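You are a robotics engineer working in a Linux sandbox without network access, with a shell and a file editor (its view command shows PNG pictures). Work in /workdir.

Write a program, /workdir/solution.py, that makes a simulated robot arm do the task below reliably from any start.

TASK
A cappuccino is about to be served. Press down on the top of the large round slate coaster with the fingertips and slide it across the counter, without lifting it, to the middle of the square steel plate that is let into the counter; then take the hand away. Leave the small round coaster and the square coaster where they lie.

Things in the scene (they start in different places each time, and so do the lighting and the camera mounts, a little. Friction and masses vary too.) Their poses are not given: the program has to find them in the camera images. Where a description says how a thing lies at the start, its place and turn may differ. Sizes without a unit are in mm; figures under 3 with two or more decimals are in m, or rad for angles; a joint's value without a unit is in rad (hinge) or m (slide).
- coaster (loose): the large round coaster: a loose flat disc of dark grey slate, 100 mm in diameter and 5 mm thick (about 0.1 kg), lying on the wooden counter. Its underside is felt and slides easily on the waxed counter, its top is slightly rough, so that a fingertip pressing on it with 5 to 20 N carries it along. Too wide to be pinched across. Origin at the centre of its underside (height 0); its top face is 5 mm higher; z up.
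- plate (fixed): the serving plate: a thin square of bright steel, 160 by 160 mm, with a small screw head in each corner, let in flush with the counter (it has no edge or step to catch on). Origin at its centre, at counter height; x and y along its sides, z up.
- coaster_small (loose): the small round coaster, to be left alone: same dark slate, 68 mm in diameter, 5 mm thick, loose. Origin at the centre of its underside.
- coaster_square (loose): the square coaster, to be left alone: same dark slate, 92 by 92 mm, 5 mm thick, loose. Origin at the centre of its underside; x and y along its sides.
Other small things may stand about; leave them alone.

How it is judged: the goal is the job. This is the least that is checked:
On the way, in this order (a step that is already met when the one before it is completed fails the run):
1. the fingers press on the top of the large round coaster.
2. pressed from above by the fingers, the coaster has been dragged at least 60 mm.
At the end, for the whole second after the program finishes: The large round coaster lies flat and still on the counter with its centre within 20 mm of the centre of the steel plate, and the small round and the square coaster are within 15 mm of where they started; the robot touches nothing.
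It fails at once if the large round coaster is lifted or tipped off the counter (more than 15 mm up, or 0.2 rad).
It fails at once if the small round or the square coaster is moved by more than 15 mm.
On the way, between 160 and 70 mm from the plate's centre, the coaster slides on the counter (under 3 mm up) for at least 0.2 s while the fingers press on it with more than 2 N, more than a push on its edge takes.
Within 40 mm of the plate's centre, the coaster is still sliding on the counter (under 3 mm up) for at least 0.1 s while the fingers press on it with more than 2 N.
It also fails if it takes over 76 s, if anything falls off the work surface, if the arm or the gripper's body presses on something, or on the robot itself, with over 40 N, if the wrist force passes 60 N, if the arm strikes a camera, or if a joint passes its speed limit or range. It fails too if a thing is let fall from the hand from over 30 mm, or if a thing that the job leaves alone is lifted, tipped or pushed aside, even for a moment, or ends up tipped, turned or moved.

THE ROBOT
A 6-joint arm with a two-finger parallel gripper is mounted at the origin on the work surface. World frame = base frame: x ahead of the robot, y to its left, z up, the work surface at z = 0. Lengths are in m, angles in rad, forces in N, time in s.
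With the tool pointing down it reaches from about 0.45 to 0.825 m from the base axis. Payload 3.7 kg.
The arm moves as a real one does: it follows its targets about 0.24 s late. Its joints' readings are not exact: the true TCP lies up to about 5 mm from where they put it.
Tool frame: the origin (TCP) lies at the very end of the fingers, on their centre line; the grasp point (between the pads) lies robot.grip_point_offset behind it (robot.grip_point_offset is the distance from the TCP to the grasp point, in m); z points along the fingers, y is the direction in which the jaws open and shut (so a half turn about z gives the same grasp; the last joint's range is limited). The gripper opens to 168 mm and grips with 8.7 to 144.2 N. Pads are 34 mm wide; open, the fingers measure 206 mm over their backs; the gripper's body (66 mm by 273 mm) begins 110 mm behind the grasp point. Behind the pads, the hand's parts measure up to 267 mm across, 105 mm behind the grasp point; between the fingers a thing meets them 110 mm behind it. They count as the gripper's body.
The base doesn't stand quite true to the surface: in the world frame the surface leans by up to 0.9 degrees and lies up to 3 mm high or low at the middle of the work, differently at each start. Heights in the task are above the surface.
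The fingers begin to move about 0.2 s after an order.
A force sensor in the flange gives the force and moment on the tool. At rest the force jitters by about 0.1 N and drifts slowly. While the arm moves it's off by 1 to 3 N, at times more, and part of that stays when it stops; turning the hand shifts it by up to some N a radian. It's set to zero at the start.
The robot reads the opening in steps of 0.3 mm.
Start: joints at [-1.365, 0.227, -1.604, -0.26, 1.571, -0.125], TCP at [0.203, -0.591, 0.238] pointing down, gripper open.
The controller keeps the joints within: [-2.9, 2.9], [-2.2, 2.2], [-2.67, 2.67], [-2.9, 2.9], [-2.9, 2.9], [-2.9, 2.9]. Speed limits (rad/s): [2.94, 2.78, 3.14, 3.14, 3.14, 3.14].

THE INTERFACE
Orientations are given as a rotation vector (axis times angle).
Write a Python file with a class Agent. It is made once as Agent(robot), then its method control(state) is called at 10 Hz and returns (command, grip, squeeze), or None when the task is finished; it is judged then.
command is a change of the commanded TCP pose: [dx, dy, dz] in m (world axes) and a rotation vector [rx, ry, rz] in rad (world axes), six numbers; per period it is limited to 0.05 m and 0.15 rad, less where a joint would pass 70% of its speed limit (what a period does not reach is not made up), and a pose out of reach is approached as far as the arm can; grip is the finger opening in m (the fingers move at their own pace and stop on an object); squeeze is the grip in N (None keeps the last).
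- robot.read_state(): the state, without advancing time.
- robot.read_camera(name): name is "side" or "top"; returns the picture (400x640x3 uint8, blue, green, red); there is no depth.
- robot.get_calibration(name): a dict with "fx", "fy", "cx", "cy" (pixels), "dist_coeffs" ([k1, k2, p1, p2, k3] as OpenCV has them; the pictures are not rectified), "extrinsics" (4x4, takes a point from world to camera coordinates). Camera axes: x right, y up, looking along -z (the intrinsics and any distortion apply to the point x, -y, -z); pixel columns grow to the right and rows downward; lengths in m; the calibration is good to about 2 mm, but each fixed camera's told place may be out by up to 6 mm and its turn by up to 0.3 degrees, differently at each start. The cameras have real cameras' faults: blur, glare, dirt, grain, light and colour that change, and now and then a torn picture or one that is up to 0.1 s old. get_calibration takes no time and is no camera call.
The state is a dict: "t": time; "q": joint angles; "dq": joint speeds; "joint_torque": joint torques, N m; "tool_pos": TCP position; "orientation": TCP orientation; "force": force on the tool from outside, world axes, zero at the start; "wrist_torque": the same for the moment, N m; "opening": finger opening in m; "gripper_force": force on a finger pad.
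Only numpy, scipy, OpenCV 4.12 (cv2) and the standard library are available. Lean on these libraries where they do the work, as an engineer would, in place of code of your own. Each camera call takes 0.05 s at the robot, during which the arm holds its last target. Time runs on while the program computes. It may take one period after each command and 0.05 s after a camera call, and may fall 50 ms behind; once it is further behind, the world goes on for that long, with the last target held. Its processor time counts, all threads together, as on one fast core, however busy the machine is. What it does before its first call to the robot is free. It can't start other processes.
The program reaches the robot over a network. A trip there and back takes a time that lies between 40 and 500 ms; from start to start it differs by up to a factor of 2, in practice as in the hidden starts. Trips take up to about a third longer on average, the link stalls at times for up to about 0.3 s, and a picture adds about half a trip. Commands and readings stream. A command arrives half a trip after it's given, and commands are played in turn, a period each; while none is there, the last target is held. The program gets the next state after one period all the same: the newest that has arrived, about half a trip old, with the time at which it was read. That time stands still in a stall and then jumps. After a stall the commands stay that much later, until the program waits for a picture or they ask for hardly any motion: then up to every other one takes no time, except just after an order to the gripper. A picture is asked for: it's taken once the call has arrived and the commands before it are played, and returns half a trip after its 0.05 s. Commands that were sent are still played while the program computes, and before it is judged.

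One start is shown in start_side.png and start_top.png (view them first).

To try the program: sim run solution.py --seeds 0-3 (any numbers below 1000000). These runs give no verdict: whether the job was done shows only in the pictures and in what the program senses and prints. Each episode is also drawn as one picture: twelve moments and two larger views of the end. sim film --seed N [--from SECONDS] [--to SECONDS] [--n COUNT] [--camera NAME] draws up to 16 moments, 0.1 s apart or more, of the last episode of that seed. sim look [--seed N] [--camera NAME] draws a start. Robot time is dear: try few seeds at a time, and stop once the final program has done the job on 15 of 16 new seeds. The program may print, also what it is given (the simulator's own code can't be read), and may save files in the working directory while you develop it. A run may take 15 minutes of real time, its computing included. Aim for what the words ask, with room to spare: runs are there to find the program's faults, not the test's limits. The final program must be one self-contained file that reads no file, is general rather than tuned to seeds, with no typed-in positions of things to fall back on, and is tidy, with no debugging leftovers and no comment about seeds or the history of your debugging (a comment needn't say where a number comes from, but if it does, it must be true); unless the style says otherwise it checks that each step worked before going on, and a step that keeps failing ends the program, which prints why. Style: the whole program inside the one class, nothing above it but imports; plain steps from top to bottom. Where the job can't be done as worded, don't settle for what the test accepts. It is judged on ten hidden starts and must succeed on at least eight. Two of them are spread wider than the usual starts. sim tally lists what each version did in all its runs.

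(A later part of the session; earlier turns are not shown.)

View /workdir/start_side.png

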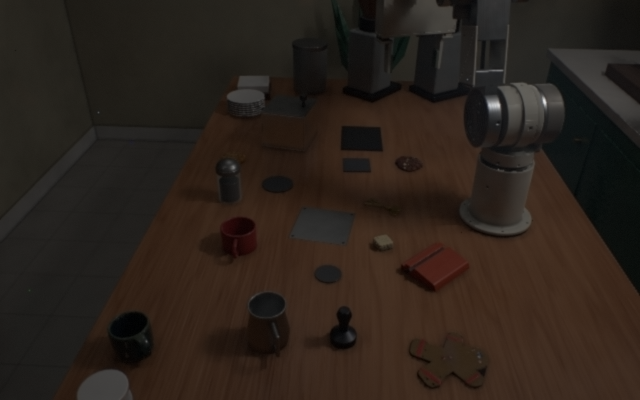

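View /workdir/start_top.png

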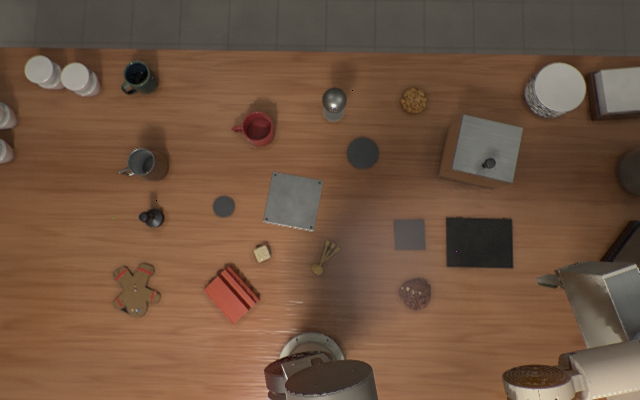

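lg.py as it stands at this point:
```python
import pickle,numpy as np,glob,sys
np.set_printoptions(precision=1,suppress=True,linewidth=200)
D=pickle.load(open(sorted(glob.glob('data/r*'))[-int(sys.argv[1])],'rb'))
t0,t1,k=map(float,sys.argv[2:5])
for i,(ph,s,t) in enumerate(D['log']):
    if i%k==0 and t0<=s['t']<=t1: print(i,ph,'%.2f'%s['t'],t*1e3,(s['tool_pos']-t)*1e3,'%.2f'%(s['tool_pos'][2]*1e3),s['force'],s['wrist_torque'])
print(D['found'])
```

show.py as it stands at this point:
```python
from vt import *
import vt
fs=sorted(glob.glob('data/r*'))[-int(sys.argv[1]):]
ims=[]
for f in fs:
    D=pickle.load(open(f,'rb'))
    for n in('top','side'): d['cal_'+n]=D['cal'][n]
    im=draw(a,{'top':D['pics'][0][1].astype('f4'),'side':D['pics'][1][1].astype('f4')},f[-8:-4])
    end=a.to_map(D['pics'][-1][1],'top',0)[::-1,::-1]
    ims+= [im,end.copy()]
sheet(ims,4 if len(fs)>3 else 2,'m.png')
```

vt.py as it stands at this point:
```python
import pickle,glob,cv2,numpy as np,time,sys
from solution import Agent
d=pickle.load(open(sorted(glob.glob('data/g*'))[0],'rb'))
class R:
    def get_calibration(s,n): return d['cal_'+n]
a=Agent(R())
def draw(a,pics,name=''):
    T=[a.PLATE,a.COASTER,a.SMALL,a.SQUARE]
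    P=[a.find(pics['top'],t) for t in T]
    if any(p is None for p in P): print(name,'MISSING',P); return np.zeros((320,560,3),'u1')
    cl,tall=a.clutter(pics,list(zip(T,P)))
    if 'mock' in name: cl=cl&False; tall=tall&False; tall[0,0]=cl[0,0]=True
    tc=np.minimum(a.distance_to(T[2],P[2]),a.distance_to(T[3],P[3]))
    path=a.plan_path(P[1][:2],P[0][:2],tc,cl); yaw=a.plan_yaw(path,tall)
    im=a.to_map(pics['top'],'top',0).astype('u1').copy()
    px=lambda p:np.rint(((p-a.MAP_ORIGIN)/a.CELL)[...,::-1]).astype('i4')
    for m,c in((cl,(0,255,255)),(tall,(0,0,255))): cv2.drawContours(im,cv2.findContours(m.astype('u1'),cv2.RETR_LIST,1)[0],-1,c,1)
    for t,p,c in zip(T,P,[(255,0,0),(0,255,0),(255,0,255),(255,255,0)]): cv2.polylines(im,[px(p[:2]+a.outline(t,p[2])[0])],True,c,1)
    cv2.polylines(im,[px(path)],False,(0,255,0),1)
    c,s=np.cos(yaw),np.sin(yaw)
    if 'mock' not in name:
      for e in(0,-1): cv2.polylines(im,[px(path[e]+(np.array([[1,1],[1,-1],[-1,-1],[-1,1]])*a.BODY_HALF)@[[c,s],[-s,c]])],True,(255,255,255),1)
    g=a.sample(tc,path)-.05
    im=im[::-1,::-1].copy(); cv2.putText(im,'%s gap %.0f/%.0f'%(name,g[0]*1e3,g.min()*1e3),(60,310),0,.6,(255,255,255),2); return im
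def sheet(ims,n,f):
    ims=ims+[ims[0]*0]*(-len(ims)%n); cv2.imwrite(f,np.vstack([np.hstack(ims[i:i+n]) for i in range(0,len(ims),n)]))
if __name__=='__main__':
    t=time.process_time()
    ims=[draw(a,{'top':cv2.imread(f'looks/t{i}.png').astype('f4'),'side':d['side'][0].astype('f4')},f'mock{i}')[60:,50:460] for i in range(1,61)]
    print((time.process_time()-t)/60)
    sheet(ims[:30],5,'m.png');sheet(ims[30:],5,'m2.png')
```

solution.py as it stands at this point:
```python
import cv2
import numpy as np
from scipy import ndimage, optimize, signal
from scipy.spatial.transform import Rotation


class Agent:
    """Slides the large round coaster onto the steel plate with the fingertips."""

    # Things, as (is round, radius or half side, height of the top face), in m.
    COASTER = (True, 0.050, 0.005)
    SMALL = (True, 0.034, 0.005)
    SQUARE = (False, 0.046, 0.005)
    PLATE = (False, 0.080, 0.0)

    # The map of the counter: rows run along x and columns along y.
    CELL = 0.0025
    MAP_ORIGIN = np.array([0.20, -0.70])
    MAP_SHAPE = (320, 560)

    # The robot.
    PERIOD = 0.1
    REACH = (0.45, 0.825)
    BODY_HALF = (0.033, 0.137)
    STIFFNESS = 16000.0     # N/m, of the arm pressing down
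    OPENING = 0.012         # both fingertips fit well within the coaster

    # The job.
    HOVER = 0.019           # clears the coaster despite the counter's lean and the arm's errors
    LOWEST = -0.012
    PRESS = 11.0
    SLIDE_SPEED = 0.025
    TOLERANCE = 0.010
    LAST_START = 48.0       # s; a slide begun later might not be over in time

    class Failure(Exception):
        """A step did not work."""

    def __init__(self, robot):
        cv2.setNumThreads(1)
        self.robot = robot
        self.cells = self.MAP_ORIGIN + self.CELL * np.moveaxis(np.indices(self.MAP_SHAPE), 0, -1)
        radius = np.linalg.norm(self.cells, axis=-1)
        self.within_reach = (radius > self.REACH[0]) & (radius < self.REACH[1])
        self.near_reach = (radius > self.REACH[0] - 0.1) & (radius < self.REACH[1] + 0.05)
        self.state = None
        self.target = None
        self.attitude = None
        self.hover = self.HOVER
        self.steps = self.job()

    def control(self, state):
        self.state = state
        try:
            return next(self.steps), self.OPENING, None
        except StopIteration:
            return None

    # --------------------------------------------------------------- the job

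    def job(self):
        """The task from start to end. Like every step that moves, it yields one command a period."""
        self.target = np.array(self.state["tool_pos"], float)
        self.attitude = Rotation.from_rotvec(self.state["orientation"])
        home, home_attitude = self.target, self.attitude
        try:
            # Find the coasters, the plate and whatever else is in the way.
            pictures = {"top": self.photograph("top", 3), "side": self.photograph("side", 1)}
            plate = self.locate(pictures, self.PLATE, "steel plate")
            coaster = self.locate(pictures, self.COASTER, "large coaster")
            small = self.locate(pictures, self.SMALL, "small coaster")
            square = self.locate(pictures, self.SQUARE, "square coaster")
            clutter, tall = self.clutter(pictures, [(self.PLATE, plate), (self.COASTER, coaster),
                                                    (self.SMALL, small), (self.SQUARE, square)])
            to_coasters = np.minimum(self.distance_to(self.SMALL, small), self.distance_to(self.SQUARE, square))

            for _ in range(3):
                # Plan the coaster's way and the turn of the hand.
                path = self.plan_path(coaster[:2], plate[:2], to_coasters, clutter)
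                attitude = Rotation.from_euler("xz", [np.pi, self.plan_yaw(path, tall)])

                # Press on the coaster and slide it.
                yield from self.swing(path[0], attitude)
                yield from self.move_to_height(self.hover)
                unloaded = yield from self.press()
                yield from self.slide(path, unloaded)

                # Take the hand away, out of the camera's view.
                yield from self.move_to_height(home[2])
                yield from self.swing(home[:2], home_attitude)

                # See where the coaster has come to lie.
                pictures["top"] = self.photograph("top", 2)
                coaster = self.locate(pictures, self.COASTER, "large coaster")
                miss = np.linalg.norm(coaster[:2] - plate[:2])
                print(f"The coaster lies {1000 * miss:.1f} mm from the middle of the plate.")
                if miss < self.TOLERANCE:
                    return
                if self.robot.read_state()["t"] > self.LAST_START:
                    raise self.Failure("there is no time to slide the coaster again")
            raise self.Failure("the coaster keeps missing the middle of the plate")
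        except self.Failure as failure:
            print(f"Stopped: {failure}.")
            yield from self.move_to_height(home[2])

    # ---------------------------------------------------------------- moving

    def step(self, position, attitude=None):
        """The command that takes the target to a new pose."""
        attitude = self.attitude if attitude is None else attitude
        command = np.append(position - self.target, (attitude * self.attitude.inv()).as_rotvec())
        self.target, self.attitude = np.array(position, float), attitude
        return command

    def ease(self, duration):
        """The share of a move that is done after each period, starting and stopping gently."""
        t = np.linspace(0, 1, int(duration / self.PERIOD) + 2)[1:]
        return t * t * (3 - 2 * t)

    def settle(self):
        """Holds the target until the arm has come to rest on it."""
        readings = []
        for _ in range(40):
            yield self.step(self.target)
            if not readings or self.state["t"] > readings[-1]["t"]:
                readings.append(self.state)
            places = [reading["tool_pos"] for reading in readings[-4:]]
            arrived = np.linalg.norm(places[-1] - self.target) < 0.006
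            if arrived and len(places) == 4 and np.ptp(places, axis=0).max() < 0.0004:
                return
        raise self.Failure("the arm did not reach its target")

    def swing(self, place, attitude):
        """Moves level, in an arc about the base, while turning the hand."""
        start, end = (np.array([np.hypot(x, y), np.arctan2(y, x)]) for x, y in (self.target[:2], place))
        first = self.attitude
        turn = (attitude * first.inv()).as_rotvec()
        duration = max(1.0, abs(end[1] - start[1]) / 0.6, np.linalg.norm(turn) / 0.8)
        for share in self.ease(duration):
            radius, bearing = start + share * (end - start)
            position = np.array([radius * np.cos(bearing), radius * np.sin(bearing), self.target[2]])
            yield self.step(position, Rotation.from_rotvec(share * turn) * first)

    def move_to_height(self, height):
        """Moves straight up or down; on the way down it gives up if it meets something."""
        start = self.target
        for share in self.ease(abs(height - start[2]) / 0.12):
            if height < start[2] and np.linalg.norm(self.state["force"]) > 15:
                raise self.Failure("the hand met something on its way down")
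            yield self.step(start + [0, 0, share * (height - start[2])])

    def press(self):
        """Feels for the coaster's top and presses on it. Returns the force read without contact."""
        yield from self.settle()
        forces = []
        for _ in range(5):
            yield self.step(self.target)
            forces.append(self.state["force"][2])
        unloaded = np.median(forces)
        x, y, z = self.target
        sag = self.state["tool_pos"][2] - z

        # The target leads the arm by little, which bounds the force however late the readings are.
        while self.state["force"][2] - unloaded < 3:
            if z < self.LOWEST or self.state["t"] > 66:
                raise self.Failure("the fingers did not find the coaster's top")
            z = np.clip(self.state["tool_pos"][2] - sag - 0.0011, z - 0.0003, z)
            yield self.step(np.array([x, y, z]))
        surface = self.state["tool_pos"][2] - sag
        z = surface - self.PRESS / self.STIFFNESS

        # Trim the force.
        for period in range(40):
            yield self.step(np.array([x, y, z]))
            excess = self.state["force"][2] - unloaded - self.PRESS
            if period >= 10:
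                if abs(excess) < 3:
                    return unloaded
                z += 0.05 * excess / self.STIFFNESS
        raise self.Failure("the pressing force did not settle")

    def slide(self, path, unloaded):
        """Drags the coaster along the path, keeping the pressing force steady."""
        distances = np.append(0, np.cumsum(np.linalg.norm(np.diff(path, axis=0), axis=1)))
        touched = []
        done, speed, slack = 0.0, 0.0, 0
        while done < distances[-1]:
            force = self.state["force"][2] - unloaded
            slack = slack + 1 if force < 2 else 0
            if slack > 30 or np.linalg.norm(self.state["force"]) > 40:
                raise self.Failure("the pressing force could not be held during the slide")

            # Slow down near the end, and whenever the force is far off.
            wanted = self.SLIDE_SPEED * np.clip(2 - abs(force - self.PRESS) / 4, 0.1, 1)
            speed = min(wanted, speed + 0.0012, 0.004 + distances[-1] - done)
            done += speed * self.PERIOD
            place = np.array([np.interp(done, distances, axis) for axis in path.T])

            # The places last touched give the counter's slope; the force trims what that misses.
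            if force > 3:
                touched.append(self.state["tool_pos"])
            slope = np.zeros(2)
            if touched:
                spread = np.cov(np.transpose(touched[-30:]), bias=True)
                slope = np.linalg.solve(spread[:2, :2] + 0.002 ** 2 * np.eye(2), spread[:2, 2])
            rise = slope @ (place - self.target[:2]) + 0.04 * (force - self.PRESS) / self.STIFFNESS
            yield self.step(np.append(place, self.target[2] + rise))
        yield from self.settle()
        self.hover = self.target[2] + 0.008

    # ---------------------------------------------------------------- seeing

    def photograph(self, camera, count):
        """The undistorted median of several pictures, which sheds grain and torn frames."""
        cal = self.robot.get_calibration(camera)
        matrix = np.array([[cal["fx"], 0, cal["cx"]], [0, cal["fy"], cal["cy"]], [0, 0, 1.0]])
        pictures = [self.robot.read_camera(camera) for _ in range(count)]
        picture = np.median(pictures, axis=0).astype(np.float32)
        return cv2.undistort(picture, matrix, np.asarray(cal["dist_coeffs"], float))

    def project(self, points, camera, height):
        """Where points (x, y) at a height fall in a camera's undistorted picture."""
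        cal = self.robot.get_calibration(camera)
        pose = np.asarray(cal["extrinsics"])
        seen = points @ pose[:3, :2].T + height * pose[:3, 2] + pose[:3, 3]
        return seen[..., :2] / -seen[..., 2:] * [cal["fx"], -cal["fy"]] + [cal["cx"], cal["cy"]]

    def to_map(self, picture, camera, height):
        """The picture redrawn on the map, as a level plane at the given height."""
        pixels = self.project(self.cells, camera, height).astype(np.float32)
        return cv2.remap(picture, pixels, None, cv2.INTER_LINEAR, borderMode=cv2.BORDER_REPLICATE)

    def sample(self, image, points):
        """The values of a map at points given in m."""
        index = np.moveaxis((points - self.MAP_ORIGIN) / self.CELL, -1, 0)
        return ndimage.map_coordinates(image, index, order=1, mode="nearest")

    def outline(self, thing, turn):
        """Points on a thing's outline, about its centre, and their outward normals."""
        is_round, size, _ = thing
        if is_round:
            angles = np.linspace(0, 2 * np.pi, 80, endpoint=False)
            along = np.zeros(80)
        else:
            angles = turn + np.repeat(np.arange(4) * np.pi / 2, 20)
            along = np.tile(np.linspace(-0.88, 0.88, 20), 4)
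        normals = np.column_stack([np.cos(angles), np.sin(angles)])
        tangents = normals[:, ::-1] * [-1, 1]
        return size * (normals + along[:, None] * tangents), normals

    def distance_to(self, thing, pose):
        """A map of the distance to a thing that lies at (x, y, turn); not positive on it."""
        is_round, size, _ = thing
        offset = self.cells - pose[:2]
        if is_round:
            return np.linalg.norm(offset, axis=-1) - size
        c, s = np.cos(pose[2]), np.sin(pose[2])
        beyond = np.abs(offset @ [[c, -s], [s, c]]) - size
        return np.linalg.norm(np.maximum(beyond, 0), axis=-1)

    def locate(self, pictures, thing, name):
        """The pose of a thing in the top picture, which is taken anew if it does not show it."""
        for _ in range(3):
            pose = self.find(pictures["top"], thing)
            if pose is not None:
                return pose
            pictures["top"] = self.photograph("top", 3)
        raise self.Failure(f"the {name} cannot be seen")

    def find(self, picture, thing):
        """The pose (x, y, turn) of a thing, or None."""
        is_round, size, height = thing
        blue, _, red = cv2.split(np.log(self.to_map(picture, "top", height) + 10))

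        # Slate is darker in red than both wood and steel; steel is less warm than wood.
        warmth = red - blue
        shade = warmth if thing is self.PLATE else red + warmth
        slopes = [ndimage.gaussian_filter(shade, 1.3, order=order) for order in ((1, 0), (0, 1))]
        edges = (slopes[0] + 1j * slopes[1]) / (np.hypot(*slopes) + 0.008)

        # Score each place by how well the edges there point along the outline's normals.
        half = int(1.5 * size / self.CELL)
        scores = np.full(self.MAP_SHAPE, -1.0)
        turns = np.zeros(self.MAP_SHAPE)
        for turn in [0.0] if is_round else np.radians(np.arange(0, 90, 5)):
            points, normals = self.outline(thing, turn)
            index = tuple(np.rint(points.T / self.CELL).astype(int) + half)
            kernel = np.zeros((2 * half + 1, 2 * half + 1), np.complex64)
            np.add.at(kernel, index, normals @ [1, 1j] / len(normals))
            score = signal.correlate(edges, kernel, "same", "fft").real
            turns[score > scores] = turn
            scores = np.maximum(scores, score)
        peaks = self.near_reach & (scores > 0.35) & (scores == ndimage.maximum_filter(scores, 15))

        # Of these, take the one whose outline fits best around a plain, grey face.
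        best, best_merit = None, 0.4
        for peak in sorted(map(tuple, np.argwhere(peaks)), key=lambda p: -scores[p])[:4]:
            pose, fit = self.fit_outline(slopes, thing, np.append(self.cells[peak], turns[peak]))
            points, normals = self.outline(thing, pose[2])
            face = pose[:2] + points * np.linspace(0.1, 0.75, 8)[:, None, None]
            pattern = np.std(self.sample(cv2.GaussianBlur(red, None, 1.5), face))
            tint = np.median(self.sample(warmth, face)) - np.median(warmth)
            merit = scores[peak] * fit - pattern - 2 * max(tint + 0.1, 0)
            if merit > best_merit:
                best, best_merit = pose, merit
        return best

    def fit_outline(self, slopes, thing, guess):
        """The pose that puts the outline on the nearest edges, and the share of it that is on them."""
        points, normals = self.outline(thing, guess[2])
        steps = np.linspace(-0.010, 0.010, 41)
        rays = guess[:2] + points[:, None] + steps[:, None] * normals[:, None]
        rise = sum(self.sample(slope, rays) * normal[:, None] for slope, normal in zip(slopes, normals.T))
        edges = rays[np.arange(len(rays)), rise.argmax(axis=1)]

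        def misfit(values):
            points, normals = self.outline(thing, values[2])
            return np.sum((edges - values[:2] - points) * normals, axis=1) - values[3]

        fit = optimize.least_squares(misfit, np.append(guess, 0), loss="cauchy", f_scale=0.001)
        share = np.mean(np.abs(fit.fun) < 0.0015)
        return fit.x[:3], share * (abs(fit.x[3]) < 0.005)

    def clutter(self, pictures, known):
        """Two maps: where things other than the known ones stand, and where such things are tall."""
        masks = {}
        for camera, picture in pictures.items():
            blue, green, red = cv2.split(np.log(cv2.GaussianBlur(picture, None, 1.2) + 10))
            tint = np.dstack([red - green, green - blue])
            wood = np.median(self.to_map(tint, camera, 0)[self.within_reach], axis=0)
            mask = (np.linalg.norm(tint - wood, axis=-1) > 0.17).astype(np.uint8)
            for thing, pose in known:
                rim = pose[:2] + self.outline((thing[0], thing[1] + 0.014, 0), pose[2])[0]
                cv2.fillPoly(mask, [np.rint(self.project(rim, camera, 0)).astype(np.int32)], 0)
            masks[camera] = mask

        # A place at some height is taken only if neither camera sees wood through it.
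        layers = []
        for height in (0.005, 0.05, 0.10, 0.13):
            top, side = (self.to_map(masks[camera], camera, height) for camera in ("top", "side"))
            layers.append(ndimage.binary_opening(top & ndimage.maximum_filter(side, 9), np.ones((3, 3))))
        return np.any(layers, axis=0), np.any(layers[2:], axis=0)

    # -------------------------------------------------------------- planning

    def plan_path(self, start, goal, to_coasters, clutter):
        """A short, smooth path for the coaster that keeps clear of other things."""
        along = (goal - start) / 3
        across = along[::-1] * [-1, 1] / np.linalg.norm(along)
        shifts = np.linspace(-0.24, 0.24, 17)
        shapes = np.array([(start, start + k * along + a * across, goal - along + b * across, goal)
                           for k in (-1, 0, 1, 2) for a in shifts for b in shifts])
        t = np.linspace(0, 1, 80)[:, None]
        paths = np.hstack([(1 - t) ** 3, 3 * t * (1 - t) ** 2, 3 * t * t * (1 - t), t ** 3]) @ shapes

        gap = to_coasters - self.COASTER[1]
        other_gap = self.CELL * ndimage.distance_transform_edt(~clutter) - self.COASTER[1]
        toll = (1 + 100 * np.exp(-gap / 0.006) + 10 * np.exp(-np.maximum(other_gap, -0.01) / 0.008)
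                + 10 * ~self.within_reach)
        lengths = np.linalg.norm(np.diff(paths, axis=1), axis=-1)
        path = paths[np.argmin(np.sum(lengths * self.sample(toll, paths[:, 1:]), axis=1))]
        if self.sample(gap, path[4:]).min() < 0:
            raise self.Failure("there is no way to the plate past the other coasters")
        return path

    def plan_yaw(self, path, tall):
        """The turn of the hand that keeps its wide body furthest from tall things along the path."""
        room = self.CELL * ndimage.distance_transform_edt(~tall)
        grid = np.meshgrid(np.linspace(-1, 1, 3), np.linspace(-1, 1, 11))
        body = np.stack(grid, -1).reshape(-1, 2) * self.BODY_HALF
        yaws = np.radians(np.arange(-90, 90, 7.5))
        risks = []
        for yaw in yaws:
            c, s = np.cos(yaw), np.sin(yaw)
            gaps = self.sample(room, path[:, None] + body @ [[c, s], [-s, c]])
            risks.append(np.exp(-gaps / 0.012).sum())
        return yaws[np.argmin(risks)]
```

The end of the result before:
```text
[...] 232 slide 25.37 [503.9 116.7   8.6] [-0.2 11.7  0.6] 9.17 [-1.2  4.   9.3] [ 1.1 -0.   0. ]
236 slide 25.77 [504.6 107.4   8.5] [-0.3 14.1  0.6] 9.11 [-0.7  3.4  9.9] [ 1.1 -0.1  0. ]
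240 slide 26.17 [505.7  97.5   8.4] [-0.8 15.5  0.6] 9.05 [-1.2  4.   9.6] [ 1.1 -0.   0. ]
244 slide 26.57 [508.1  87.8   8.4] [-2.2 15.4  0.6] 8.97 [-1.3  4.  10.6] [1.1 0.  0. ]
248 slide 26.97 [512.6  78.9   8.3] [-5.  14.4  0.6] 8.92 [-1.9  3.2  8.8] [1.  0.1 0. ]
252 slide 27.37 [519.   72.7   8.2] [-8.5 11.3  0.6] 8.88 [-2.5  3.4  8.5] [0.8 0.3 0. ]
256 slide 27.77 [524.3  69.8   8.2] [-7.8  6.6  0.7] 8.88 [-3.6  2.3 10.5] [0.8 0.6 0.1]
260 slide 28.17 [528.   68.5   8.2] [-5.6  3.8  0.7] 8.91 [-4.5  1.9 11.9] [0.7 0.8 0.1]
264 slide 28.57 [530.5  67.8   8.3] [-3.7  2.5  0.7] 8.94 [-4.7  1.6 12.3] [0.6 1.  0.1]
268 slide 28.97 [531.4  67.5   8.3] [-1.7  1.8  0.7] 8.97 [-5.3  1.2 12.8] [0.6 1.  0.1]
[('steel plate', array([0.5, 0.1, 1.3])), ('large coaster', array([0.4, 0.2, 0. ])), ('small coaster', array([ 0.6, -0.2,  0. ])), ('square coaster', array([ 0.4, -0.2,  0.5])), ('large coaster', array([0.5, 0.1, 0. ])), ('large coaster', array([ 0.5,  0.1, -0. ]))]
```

```bash
cd /workdir; python3 - <<'E'
import pickle,numpy as np,glob,cv2
D=pickle.load(open(sorted(glob.glob('data/r*'))[-2],'rb'))
for n,p in D['found']: print(n,(p[:2]*1e3).round(1))
print([y for p,y in D['plan']])
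E
python3 lg.py 2 28 52 5 | grep -v away; sim film --seed 19 --from 17 --to 31 --n 12 --camera side
```

```text
steel plate [531.4  67.5]
large coaster [395.  180.8]
small coaster [ 595.2 -177.3]
square coaster [ 416.4 -203. ]
large coaster [517. 100.]
large coaster [526.7  70.6]
[np.float64(-0.1308996938995747), np.float64(0.2617993877991494)]
260 slide 28.17 [528.   68.5   8.2] [-5.6  3.8  0.7] 8.91 [-4.5  1.9 11.9] [0.7 0.8 0.1]
265 slide 28.67 [531.   67.7   8.3] [-3.4  2.3  0.7] 8.95 [-5.   1.3 12.6] [0.6 1.  0.1]
270 slide 29.17 [531.4  67.5   8.3] [-0.6  1.5  0.7] 8.98 [-5.   1.1 12.2] [0.5 1.  0.1]
360 press 39.08 [517.  100.   16.3] [ 0.1 -0.4 34.4] 50.71 [-0.1 -0.6 -1.2] [ 0. -0.  0.]
365 press 39.58 [517.  100.   16.3] [ 0.2 -0.1  1.6] 17.89 [-0.9 -0.1 -0.3] [ 0. -0.  0.]
370 press 40.08 [517.  100.   16.3] [0.4 0.  0.4] 16.64 [-1.  -0.4 -0.3] [ 0. -0.  0.]
375 press 40.58 [517.  100.   16.3] [0.3 0.  0.2] 16.43 [-0.7 -0.1 -0.3] [ 0. -0.  0.]
380 press 41.08 [517.  100.   15.2] [0.3 0.  1.3] 16.42 [-0.5 -0.4 -0.2] [ 0. -0.  0.]
385 press 41.58 [517.  100.   14.2] [0.2 0.  1.2] 15.42 [-0.6 -0.1 -0.2] [ 0. -0.  0.]
390 press 42.08 [517.  100.   13.3] [0.3 0.  1.2] 14.50 [-0.7  0.1 -0.6] [ 0. -0.  0.]
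395 press 42.58 [517.  100.   12.4] [0.3 0.  1.3] 13.66 [-0.8 -0.1 -0.3] [ 0. -0.  0.]
400 press 43.08 [517.  100.   11.5] [0.3 0.  1.3] 12.74 [-0.9  0.1  0.1] [ 0. -0. -0.]
405 press 43.58 [517.  100.   10.5] [0.3 0.  1.3] 11.76 [-1.3  0.2 -0.2] [ 0. -0. -0.]
410 press 44.08 [517.  100.    9.5] [0.2 0.  1.3] 10.72 [-1.  -0.1 -0.1] [ 0. -0.  0.]
415 press 44.58 [517.  100.    8.5] [0.3 0.  1.3] 9.75 [-0.6  0.1  0.2] [ 0. -0.  0.]
420 press 45.08 [517.  100.    8.3] [0.6 0.  0.8] 9.11 [-3.2 -0.9  8.1] [0.1 0.7 0.1]
425 press 45.58 [517.  100.    8.3] [1.  0.1 0.8] 9.05 [-5.2 -0.5 13.8] [0.2 1.2 0.1]
430 slide 46.08 [517.   99.9   8.3] [0.9 0.2 0.7] 9.05 [-5.4 -0.5 13.6] [0.2 1.2 0.1]
435 slide 46.58 [518.   97.7   8.3] [-0.   2.4  0.7] 9.05 [-5.  -0.5 13.2] [0.1 1.1 0.1]
440 slide 47.08 [520.2  92.8   8.3] [-1.9  6.7  0.7] 9.06 [-2.1  2.7  8.7] [1.  0.2 0. ]
445 slide 47.58 [523.6  85.1   8.3] [-3.3  9.9  0.7] 9.05 [-2.5  2.9  7.9] [1.  0.2 0. ]
450 slide 48.08 [527.4  76.6   8.3] [-3.8 11.1  0.7] 9.02 [-1.8  2.6  8. ] [1.  0.2 0. ]
455 slide 48.58 [529.7  71.4   8.2] [-2.3  7.7  0.8] 9.00 [-2.3  3.3  8.6] [1.  0.2 0. ]
460 slide 49.08 [531.1  68.3   8.2] [-1.1  5.1  0.8] 8.99 [-1.4  3.   8.5] [1.  0.2 0. ]
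465 slide 49.58 [531.4  67.5   8.2] [0.1 2.6 0.8] 8.97 [-2.2  3.5  8.7] [1.  0.2 0. ]
[('steel plate', array([0.5, 0.1, 1.3])), ('large coaster', array([0.4, 0.2, 0. ])), ('small coaster', array([ 0.6, -0.2,  0. ])), ('square coaster', array([ 0.4, -0.2,  0.5])), ('large coaster', array([0.5, 0.1, 0. ])), ('large coaster', array([ 0.5,  0.1, -0. ]))]
picture: /workdir/pics/part_0_19.png
```

View /workdir/pics/part_0_19.png

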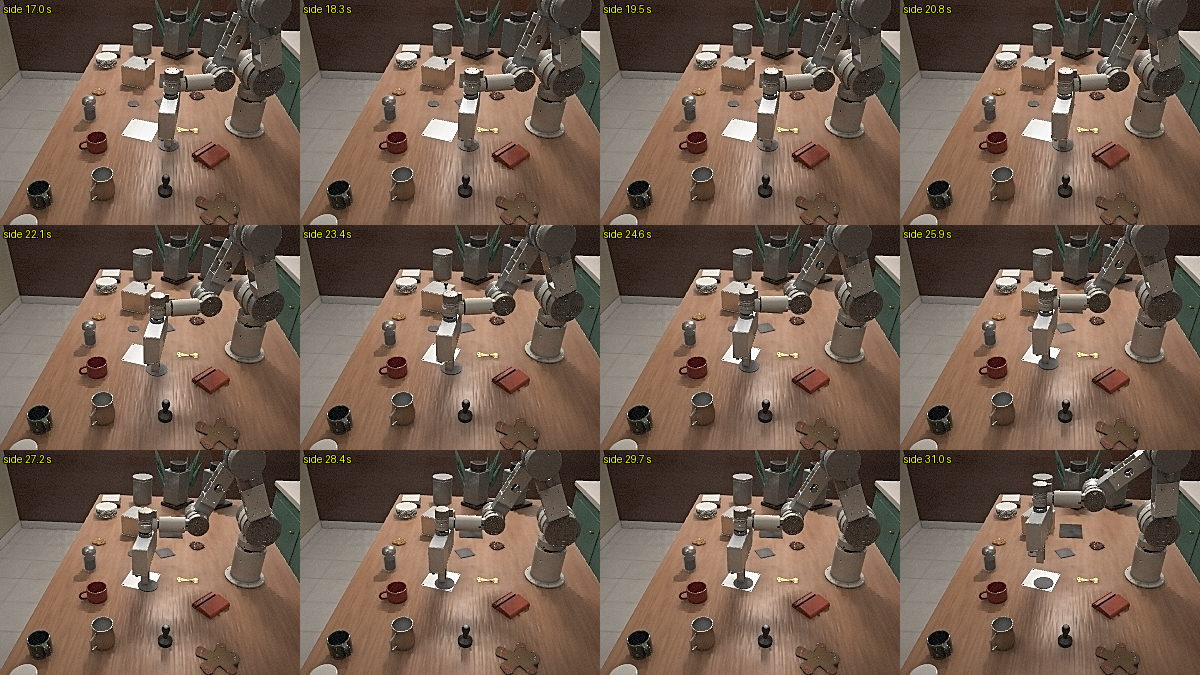

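```bash
cd /workdir; python3 - <<'E'
s=open('solution.py').read()
s=s.replace("duration = max(1.0, abs(end[1] - start[1]) / 0.6, np.linalg.norm(turn) / 0.8)",
"length = np.hypot(end[0] - start[0], max(start[0], end[0]) * (end[1] - start[1]))\n        duration = max(1.0, length / 0.27, np.linalg.norm(turn) / 0.7)")
open('solution.py','w').write(s)
E
cat > mkexp.sh <<'E'
sh mkdev.sh; cp dev.py exp.py; cat >> exp.py <<'F'
B2=Agent
class Agent(B2):
    LAST_START=0
    def slide(s,p,u):
        s.D['track']=[]
        for i,c in enumerate(super().slide(p,u)):
            if i%10==0:
                im=s.robot.read_camera('side'); s.D['track'].append((im,s.target.copy(),s.robot.read_state()))
            yield c
F
E
sh mkexp.sh; sim run exp.py --seeds 19
cat > tr.py <<'E'
from vt import *
np.set_printoptions(precision=1,suppress=True,linewidth=200)
D=pickle.load(open(sorted(glob.glob('data/r*'))[-1],'rb'))
d['cal_top']=D['cal']['side']
ims=[]
for im,t,s in D['track']:
    p=a.find(im.astype('f4'),a.COASTER)
    F=s['force']-D['log'][[l[0] for l in D['log']].index('press')+15][1]['force'];M=s['wrist_torque']
    print(t*1e3,s['tool_pos']*1e3,None if p is None else (p[:2]-s['tool_pos'][:2])*1e3,F,M*1e3)
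    u=a.project(t[:2],'top',0).astype(int); ims.append(cv2.resize(im[u[1]-45:u[1]+25,u[0]-45:u[0]+45],None,fx=4,fy=4,interpolation=2))
sheet(ims,4,'m.png')
E
python3 tr.py
```

View /workdir/m.png

```text
seed 19: ran (40.79 s, 0.78 s of it while the program computed)
  peaks (forces smoothed over 0.04 s; joint_speed as a share of its limit): {'wrist_N': 16.19, 'joint_speed': 0.25}
  printed:
    The coaster lies 35.0 mm from the middle of the plate.
    Stopped: there is no time to slide the coaster again.
    press t 8.1-16.7 Fz -0.9..14.1 mean 1.6 lat 0.9 z 53.1->8.3
    slide t 16.8-33.0 Fz 5.2..15.1 mean 11.3 lat 4.7 z 8.3->9.0
    coaster [0.395 0.181] r 0.434 plate [0.531 0.068] qmax [1.37 0.46 2.54 1.25 1.57 0.38]
seed 19 drawn, picture: /workdir/pics/film_6_19.png
1 run
[395.1 180.8   7.6] [395.7 180.8   8.3] [5.1 0.9] [-4.5 -1.3 13.6] [-157.1 1050.5   36. ]
[402.9 181.5   7.7] [400.7 182.    8.3] [3.  0.9] [-4.1 -0.9 13.4] [ 30.8 962.9  22.7]
[422.6 182.4   7.9] [418.5 183.2   8.6] [-0.2  0.6] [-4.5 -0.3 13.7] [168.7 971.8  26.4]
[447.6 181.2   8.2] [443.3 182.6   8.9] [-2.1  1.7] [-4.1 -0.6 13.2] [285.8 976.4  39.8]
[471.8 175.2   8.6] [467.6 177.8   9.1] [-4.7  3. ] [-3.5  1.  12.1] [472.2 853.6  39.6]
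[491.8 160.6   8.8] [488.6 165.3   9.3] [-6.7  7.5] [-1.9  2.7  9.6] [761.4 514.7  42.4]
[501.5 137.8   8.7] [500.3 143.6   9.3] [-8.8 15.9] [-0.5  2.3  7.1] [805.8  84.3  36.5]
[503.8 117.6   8.5] [504.3 122.4   9.1] [-9.3 21.4] [-0.4  3.1 10.1] [1113.5  -54.8   20.2]
[506.2  94.9   8.4] [506.3 101.1   8.9] [-10.   28.1] [-0.   3.4 10.8] [1137.8   36.5   29.1]
[517.6  73.8   8.2] [515.   78.2   8.9] None [-2.1  2.3 10.1] [842.9 472.1  50.3]
[528.8  68.2   8.2] [527.7  70.4   8.9] [-9.2 26.5] [-4.1  1.7 12.7] [634.6 982.5  88.9]
[531.4  67.5   8.2] [531.7  69.3   9. ] [-7.8 25.9] [-4.7  0.9 13. ] [571.2 993.4 100.8]
```

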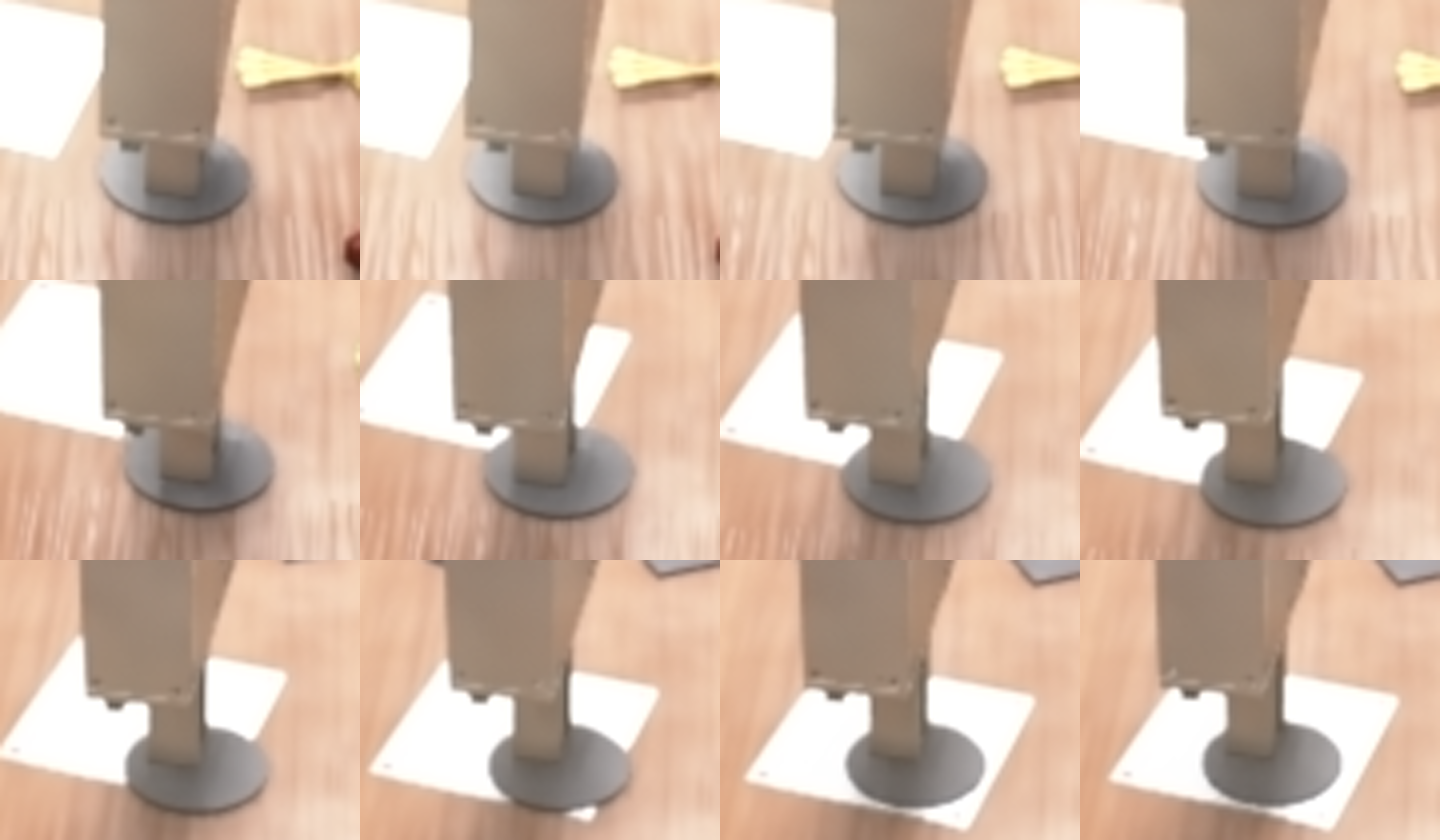

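```bash
cd /workdir; cat > probe2.py <<'E'
exec(open('/workdir/solution.py').read())
Base=Agent
class Agent(Base):
    OPENING=0.002
    def job(s):
        s.target=np.array(s.state['tool_pos']);s.attitude=Rotation.from_rotvec(s.state['orientation'])
        out=[]
        for yaw in(-np.pi/2,0):
            yield from s.swing(np.array([.45,.62]),Rotation.from_euler('xz',[np.pi,yaw]))
            yield from s.move_to_height(.36)
            yield from s.settle()
            im=s.photograph('side',3);p=s.state['tool_pos'];print(p,s.state['opening'])
            u=s.project(p[:2],'side',p[2]);print(u,s.project(p[:2]+[.01,0],'side',p[2])-u)
            u=u.astype(int);out.append(cv2.resize(im[u[1]-110:u[1]+30,u[0]-50:u[0]+50],None,fx=7,fy=7,interpolation=2))
        cv2.imwrite('/workdir/m.png',np.clip(np.hstack(out),0,255).astype('u1'))
E
sim run probe2.py --seeds 0
```

View /workdir/m.png

```text
seed 0: ran (15.88 s, 0.05 s of it while the program computed)
  peaks (forces smoothed over 0.04 s; joint_speed as a share of its limit): {'wrist_N': 1.01, 'joint_speed': 0.32}
  printed:
    [0.45010095 0.61943906 0.36090934] 0.002128
    [337.59198649 249.38127085] [-6.47261432 -0.34388509]
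    [0.44994966 0.61966512 0.36037155] 0.002128
    [337.67239829 249.75292445] [-6.47194464 -0.34404865]
seed 0 drawn, picture: /workdir/pics/film_7_0.png
1 run
```

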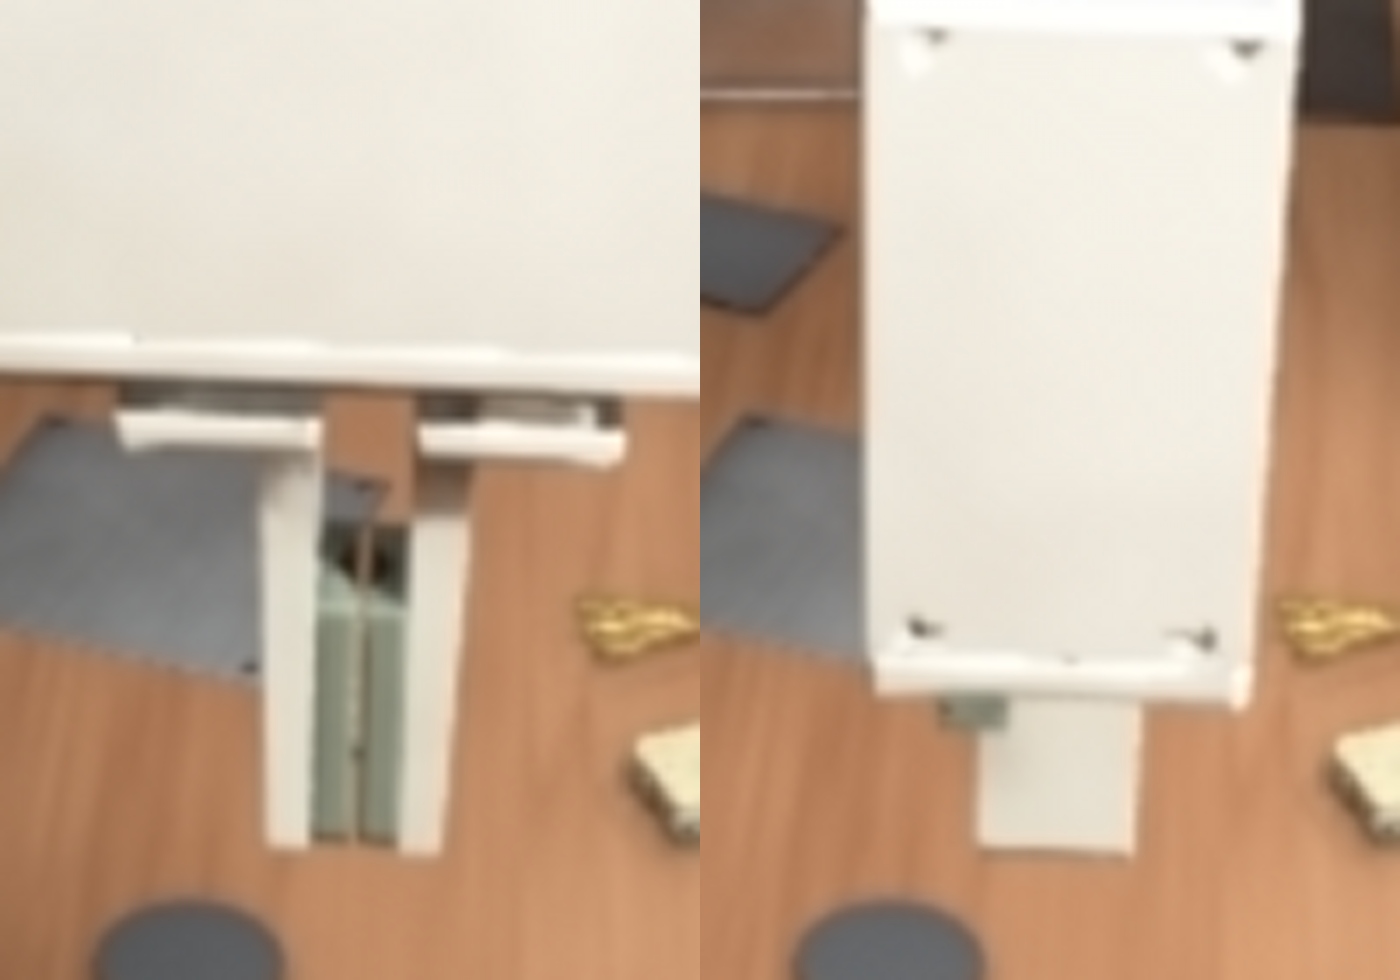

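```bash
cd /workdir; python3 - <<'E'
s=open('solution.py').read()
def rep(a,b):
    global s
    assert s.count(a)==1,a
    s=s.replace(a,b)
rep("    OPENING = 0.012         # both fingertips fit well within the coaster\n",
"    OPENING = 0.002\n    TIP_HALF = (0.017, 0.020)   # the outline of the two fingertips at that opening\n")
rep("    HOVER = 0.019           #","    LEAN = 0.05\n    HOVER = 0.020           #")
a=s.index("    def plan_yaw")
s=s[:a]+'''    def plan_hand(self, path, tall):
        """The hand's attitude, and the offset from the coaster's centre to the TCP.

        Flat fingertips on a leaning counter bear on one corner, and the coaster swings round
        that corner unless it is at its centre. So the hand leans onto a chosen corner, and is
        turned to keep its wide body away from tall things.
        """
        room = self.CELL * ndimage.distance_transform_edt(~tall)
        grid = np.meshgrid(np.linspace(-1, 1, 3), np.linspace(-1, 1, 11), [0])
        body = np.stack(grid, -1).reshape(-1, 3) * np.append(self.BODY_HALF, 0)
        options = []
        for yaw in np.radians(np.arange(-90, 90, 7.5)):
            for sx, sy in ((1, 1), (1, -1), (-1, 1), (-1, -1)):
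                lean = Rotation.from_rotvec(self.LEAN * np.array([sy, -sx, 0]) / np.sqrt(2))
                attitude = Rotation.from_euler("xz", [np.pi, yaw]) * lean
                offset = -attitude.apply([sx * self.TIP_HALF[0], sy * self.TIP_HALF[1], 0])[:2]
                track = path + offset
                gaps = self.sample(room, track[:, None] + attitude.apply(body)[:, :2])
                radii = np.linalg.norm(track, axis=1)
                overreach = np.abs(radii - np.clip(radii, *self.REACH)).max()
                options.append((np.exp(-gaps / 0.012).max(axis=1).mean() + 10 * overreach, attitude, offset))
        return min(options, key=lambda option: option[0])[1:]
'''
rep('''                attitude = Rotation.from_euler("xz", [np.pi, self.plan_yaw(path, tall)])
''','''                attitude, offset = self.plan_hand(path, tall)
''')
rep("self.swing(path[0], attitude)","self.swing(path[0] + offset, attitude)")
rep('''                yield from self.slide(path, unloaded)
''','''                yield from self.slide(path + offset, unloaded)
                yield from self.centre(plate_from_side, unloaded)
''')
rep('''            clutter, tall =''','''            plate_from_side = self.find(pictures["side"], "side", self.PLATE)
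            clutter, tall =''')
rep('self.photograph("side", 1)}','self.photograph("side", 3)}')
rep('self.find(pictures["top"], thing)','self.find(pictures["top"], "top", thing)')
rep('def find(self, picture, thing)','def find(self, picture, camera, thing)')
rep('self.to_map(picture, "top", height)','self.to_map(picture, camera, height)')
rep('''    # ---------------------------------------------------------------- seeing
''','''    def centre(self, plate, unloaded):
        """Still pressing, takes out what error the side camera shows, if it has a clear view."""
        if plate is None:
            return
        for _ in range(2):
            coaster = self.find(self.photograph("side", 1), "side", self.COASTER)
            if coaster is None:
                return
            error = plate[:2] - coaster[:2]
            if not 0.004 < np.linalg.norm(error) < 0.045:
                return
            yield from self.slide(self.target[:2] + np.array([[0, 0], error]), unloaded)

    # ---------------------------------------------------------------- seeing
''')
open('solution.py','w').write(s)
m=open('mkdev.sh').read()
m=m.replace('''    def plan_yaw(s,path,tall):
        y=super().plan_yaw(path,tall)''','''    def find(s,p,c,t):
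        r=super().find(p,c,t)
        if c=='side':
            if t is s.PLATE: s.ps=r; print('plate side',r is not None)
            else: print('side miss',None if r is None or s.ps is None else ((r-s.ps)[:2]*1e3).round(1))
        return r
    def plan_hand(s,path,tall):
        y=super().plan_hand(path,tall)''')
open('mkdev.sh','w').write(m)
v=open('vt.py').read()
v=v.replace("a.find(pics['top'],t)","a.find(pics['top'],'top',t)").replace("yaw=a.plan_yaw(path,tall)","att,off=a.plan_hand(path,tall); x=att.apply([1,0,0]); yaw=np.arctan2(x[1],x[0])").replace("px(path[e]+","px(path[e]+off+")
open('vt.py','w').write(v)
t=open('tr.py').read().replace("a.find(im.astype('f4'),","a.find(im.astype('f4'),'top',");open('tr.py','w').write(t)
E
sed -i "s/s.D\['track'\]=\[\]/s.D.setdefault('track',[])/" mkexp.sh; sh mkexp.sh; sim run exp.py --seeds 19; python3 tr.py; for s in 11 13; do sim run dev.py --seeds $s; done; python3 show.py 3
```

View /workdir/m.png

```text
seed 19: ran (44.53 s, 0.78 s of it while the program computed)
  peaks (forces smoothed over 0.04 s; joint_speed as a share of its limit): {'wrist_N': 15.97, 'joint_speed': 0.25}
  printed:
    plate side True
    side miss None
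    The coaster lies 3.2 mm from the middle of the plate.
    press t 8.8-20.1 Fz -1.1..15.8 mean 4.7 lat 1.1 z 53.9->8.9
    slide t 20.2-36.5 Fz 4.2..14.8 mean 10.1 lat 4.4 z 8.9->9.7
    coaster [0.395 0.181] r 0.434 plate [0.531 0.068] qmax [1.37 0.5  2.52 1.33 1.57 0.42]
seed 19 drawn, picture: /workdir/pics/film_8_19.png
1 run
[418.5 168.8   8.5] [418.9 168.8   8.9] None [-3.1 -0.1 11. ] [-31.3 893.2   9.1]
[426.2 169.5   8.5] [423.8 169.8   9. ] None [-3.7 -1.1  9.9] [  -8.1 1194.3   23.2]
[446.  170.5   8.7] [441.6 171.    9.2] None [-4.1 -0.2 11.8] [  65.7 1319.1   20.5]
[470.9 169.2   9. ] [466.4 170.4   9.5] None [-3.9  0.3 12.2] [ 197.9 1316.5    7. ]
[495.1 163.2   9.3] [490.7 165.7   9.8] None [-3.4  0.9 10.3] [ 413.9 1145.9    5.8]
[515.1 148.7   9.5] [511.9 153.1  10. ] None [-2.3  2.1  8.6] [664.3 773.2 -19.6]
[524.7 126.2   9.5] [523.6 131.2  10. ] None [-0.5  2.4  6.7] [758.9 355.7 -30.7]
[527.  107.7   9.3] [527.6 111.    9.8] None [-0.8  3.3  9.9] [1066.9  293.1  -34. ]
[528.3  91.    9.1] [528.7  96.2   9.7] None [ 0.3  3.8 10.4] [1078.6  305.7  -50.4]
[535.5  67.6   8.9] [533.5  72.5   9.6] None [-1.3  2.8  8.3] [823.  534.3 -36.5]
[549.4  57.2   8.9] [547.8  59.1   9.6] [-20.1  11.5] [-4.4  1.4 12.6] [ 636.1 1302.5   -4.5]
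[554.8  55.6   8.9] [554.8  56.7   9.7] None [-4.6  1.2 13.1] [ 427.6 1411.8   -3. ]
seed 11: ran (50.92 s, 0.89 s of it while the program computed)
  peaks (forces smoothed over 0.04 s; joint_speed as a share of its limit): {'wrist_N': 12.52, 'joint_speed': 0.24}
  printed:
    plate side True
    side miss None
    The coaster lies 4.0 mm from the middle of the plate.
    press t 9.6-20.6 Fz -0.8..11.5 mean 1.0 lat 2.6 z 70.0->8.1
    slide t 20.8-42.0 Fz 5.9..11.7 mean 9.6 lat 2.7 z 8.1->5.6
    coaster [ 0.51  -0.345] r 0.616 plate [0.495 0.019] qmax [1.37 0.73 2.3  1.23 1.62 1.89]
seed 11 drawn, picture: /workdir/pics/film_9_11.png
1 run
seed 13: ran (42.34 s, 0.79 s of it while the program computed)
  peaks (forces smoothed over 0.04 s; joint_speed as a share of its limit): {'wrist_N': 13.55, 'joint_speed': 0.21}
  printed:
    plate side True
    side miss None
    The coaster lies 1.7 mm from the middle of the plate.
    press t 9.6-17.8 Fz -0.6..9.6 mean 1.2 lat 4.1 z 54.1->10.7
    slide t 17.9-34.1 Fz 6.4..13.4 mean 9.7 lat 4.2 z 10.7->8.8
    coaster [0.586 0.386] r 0.702 plate [0.572 0.059] qmax [1.37 0.73 2.1  0.96 1.59 0.82]
seed 13 drawn, picture: /workdir/pics/film_10_13.png
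1 run
```

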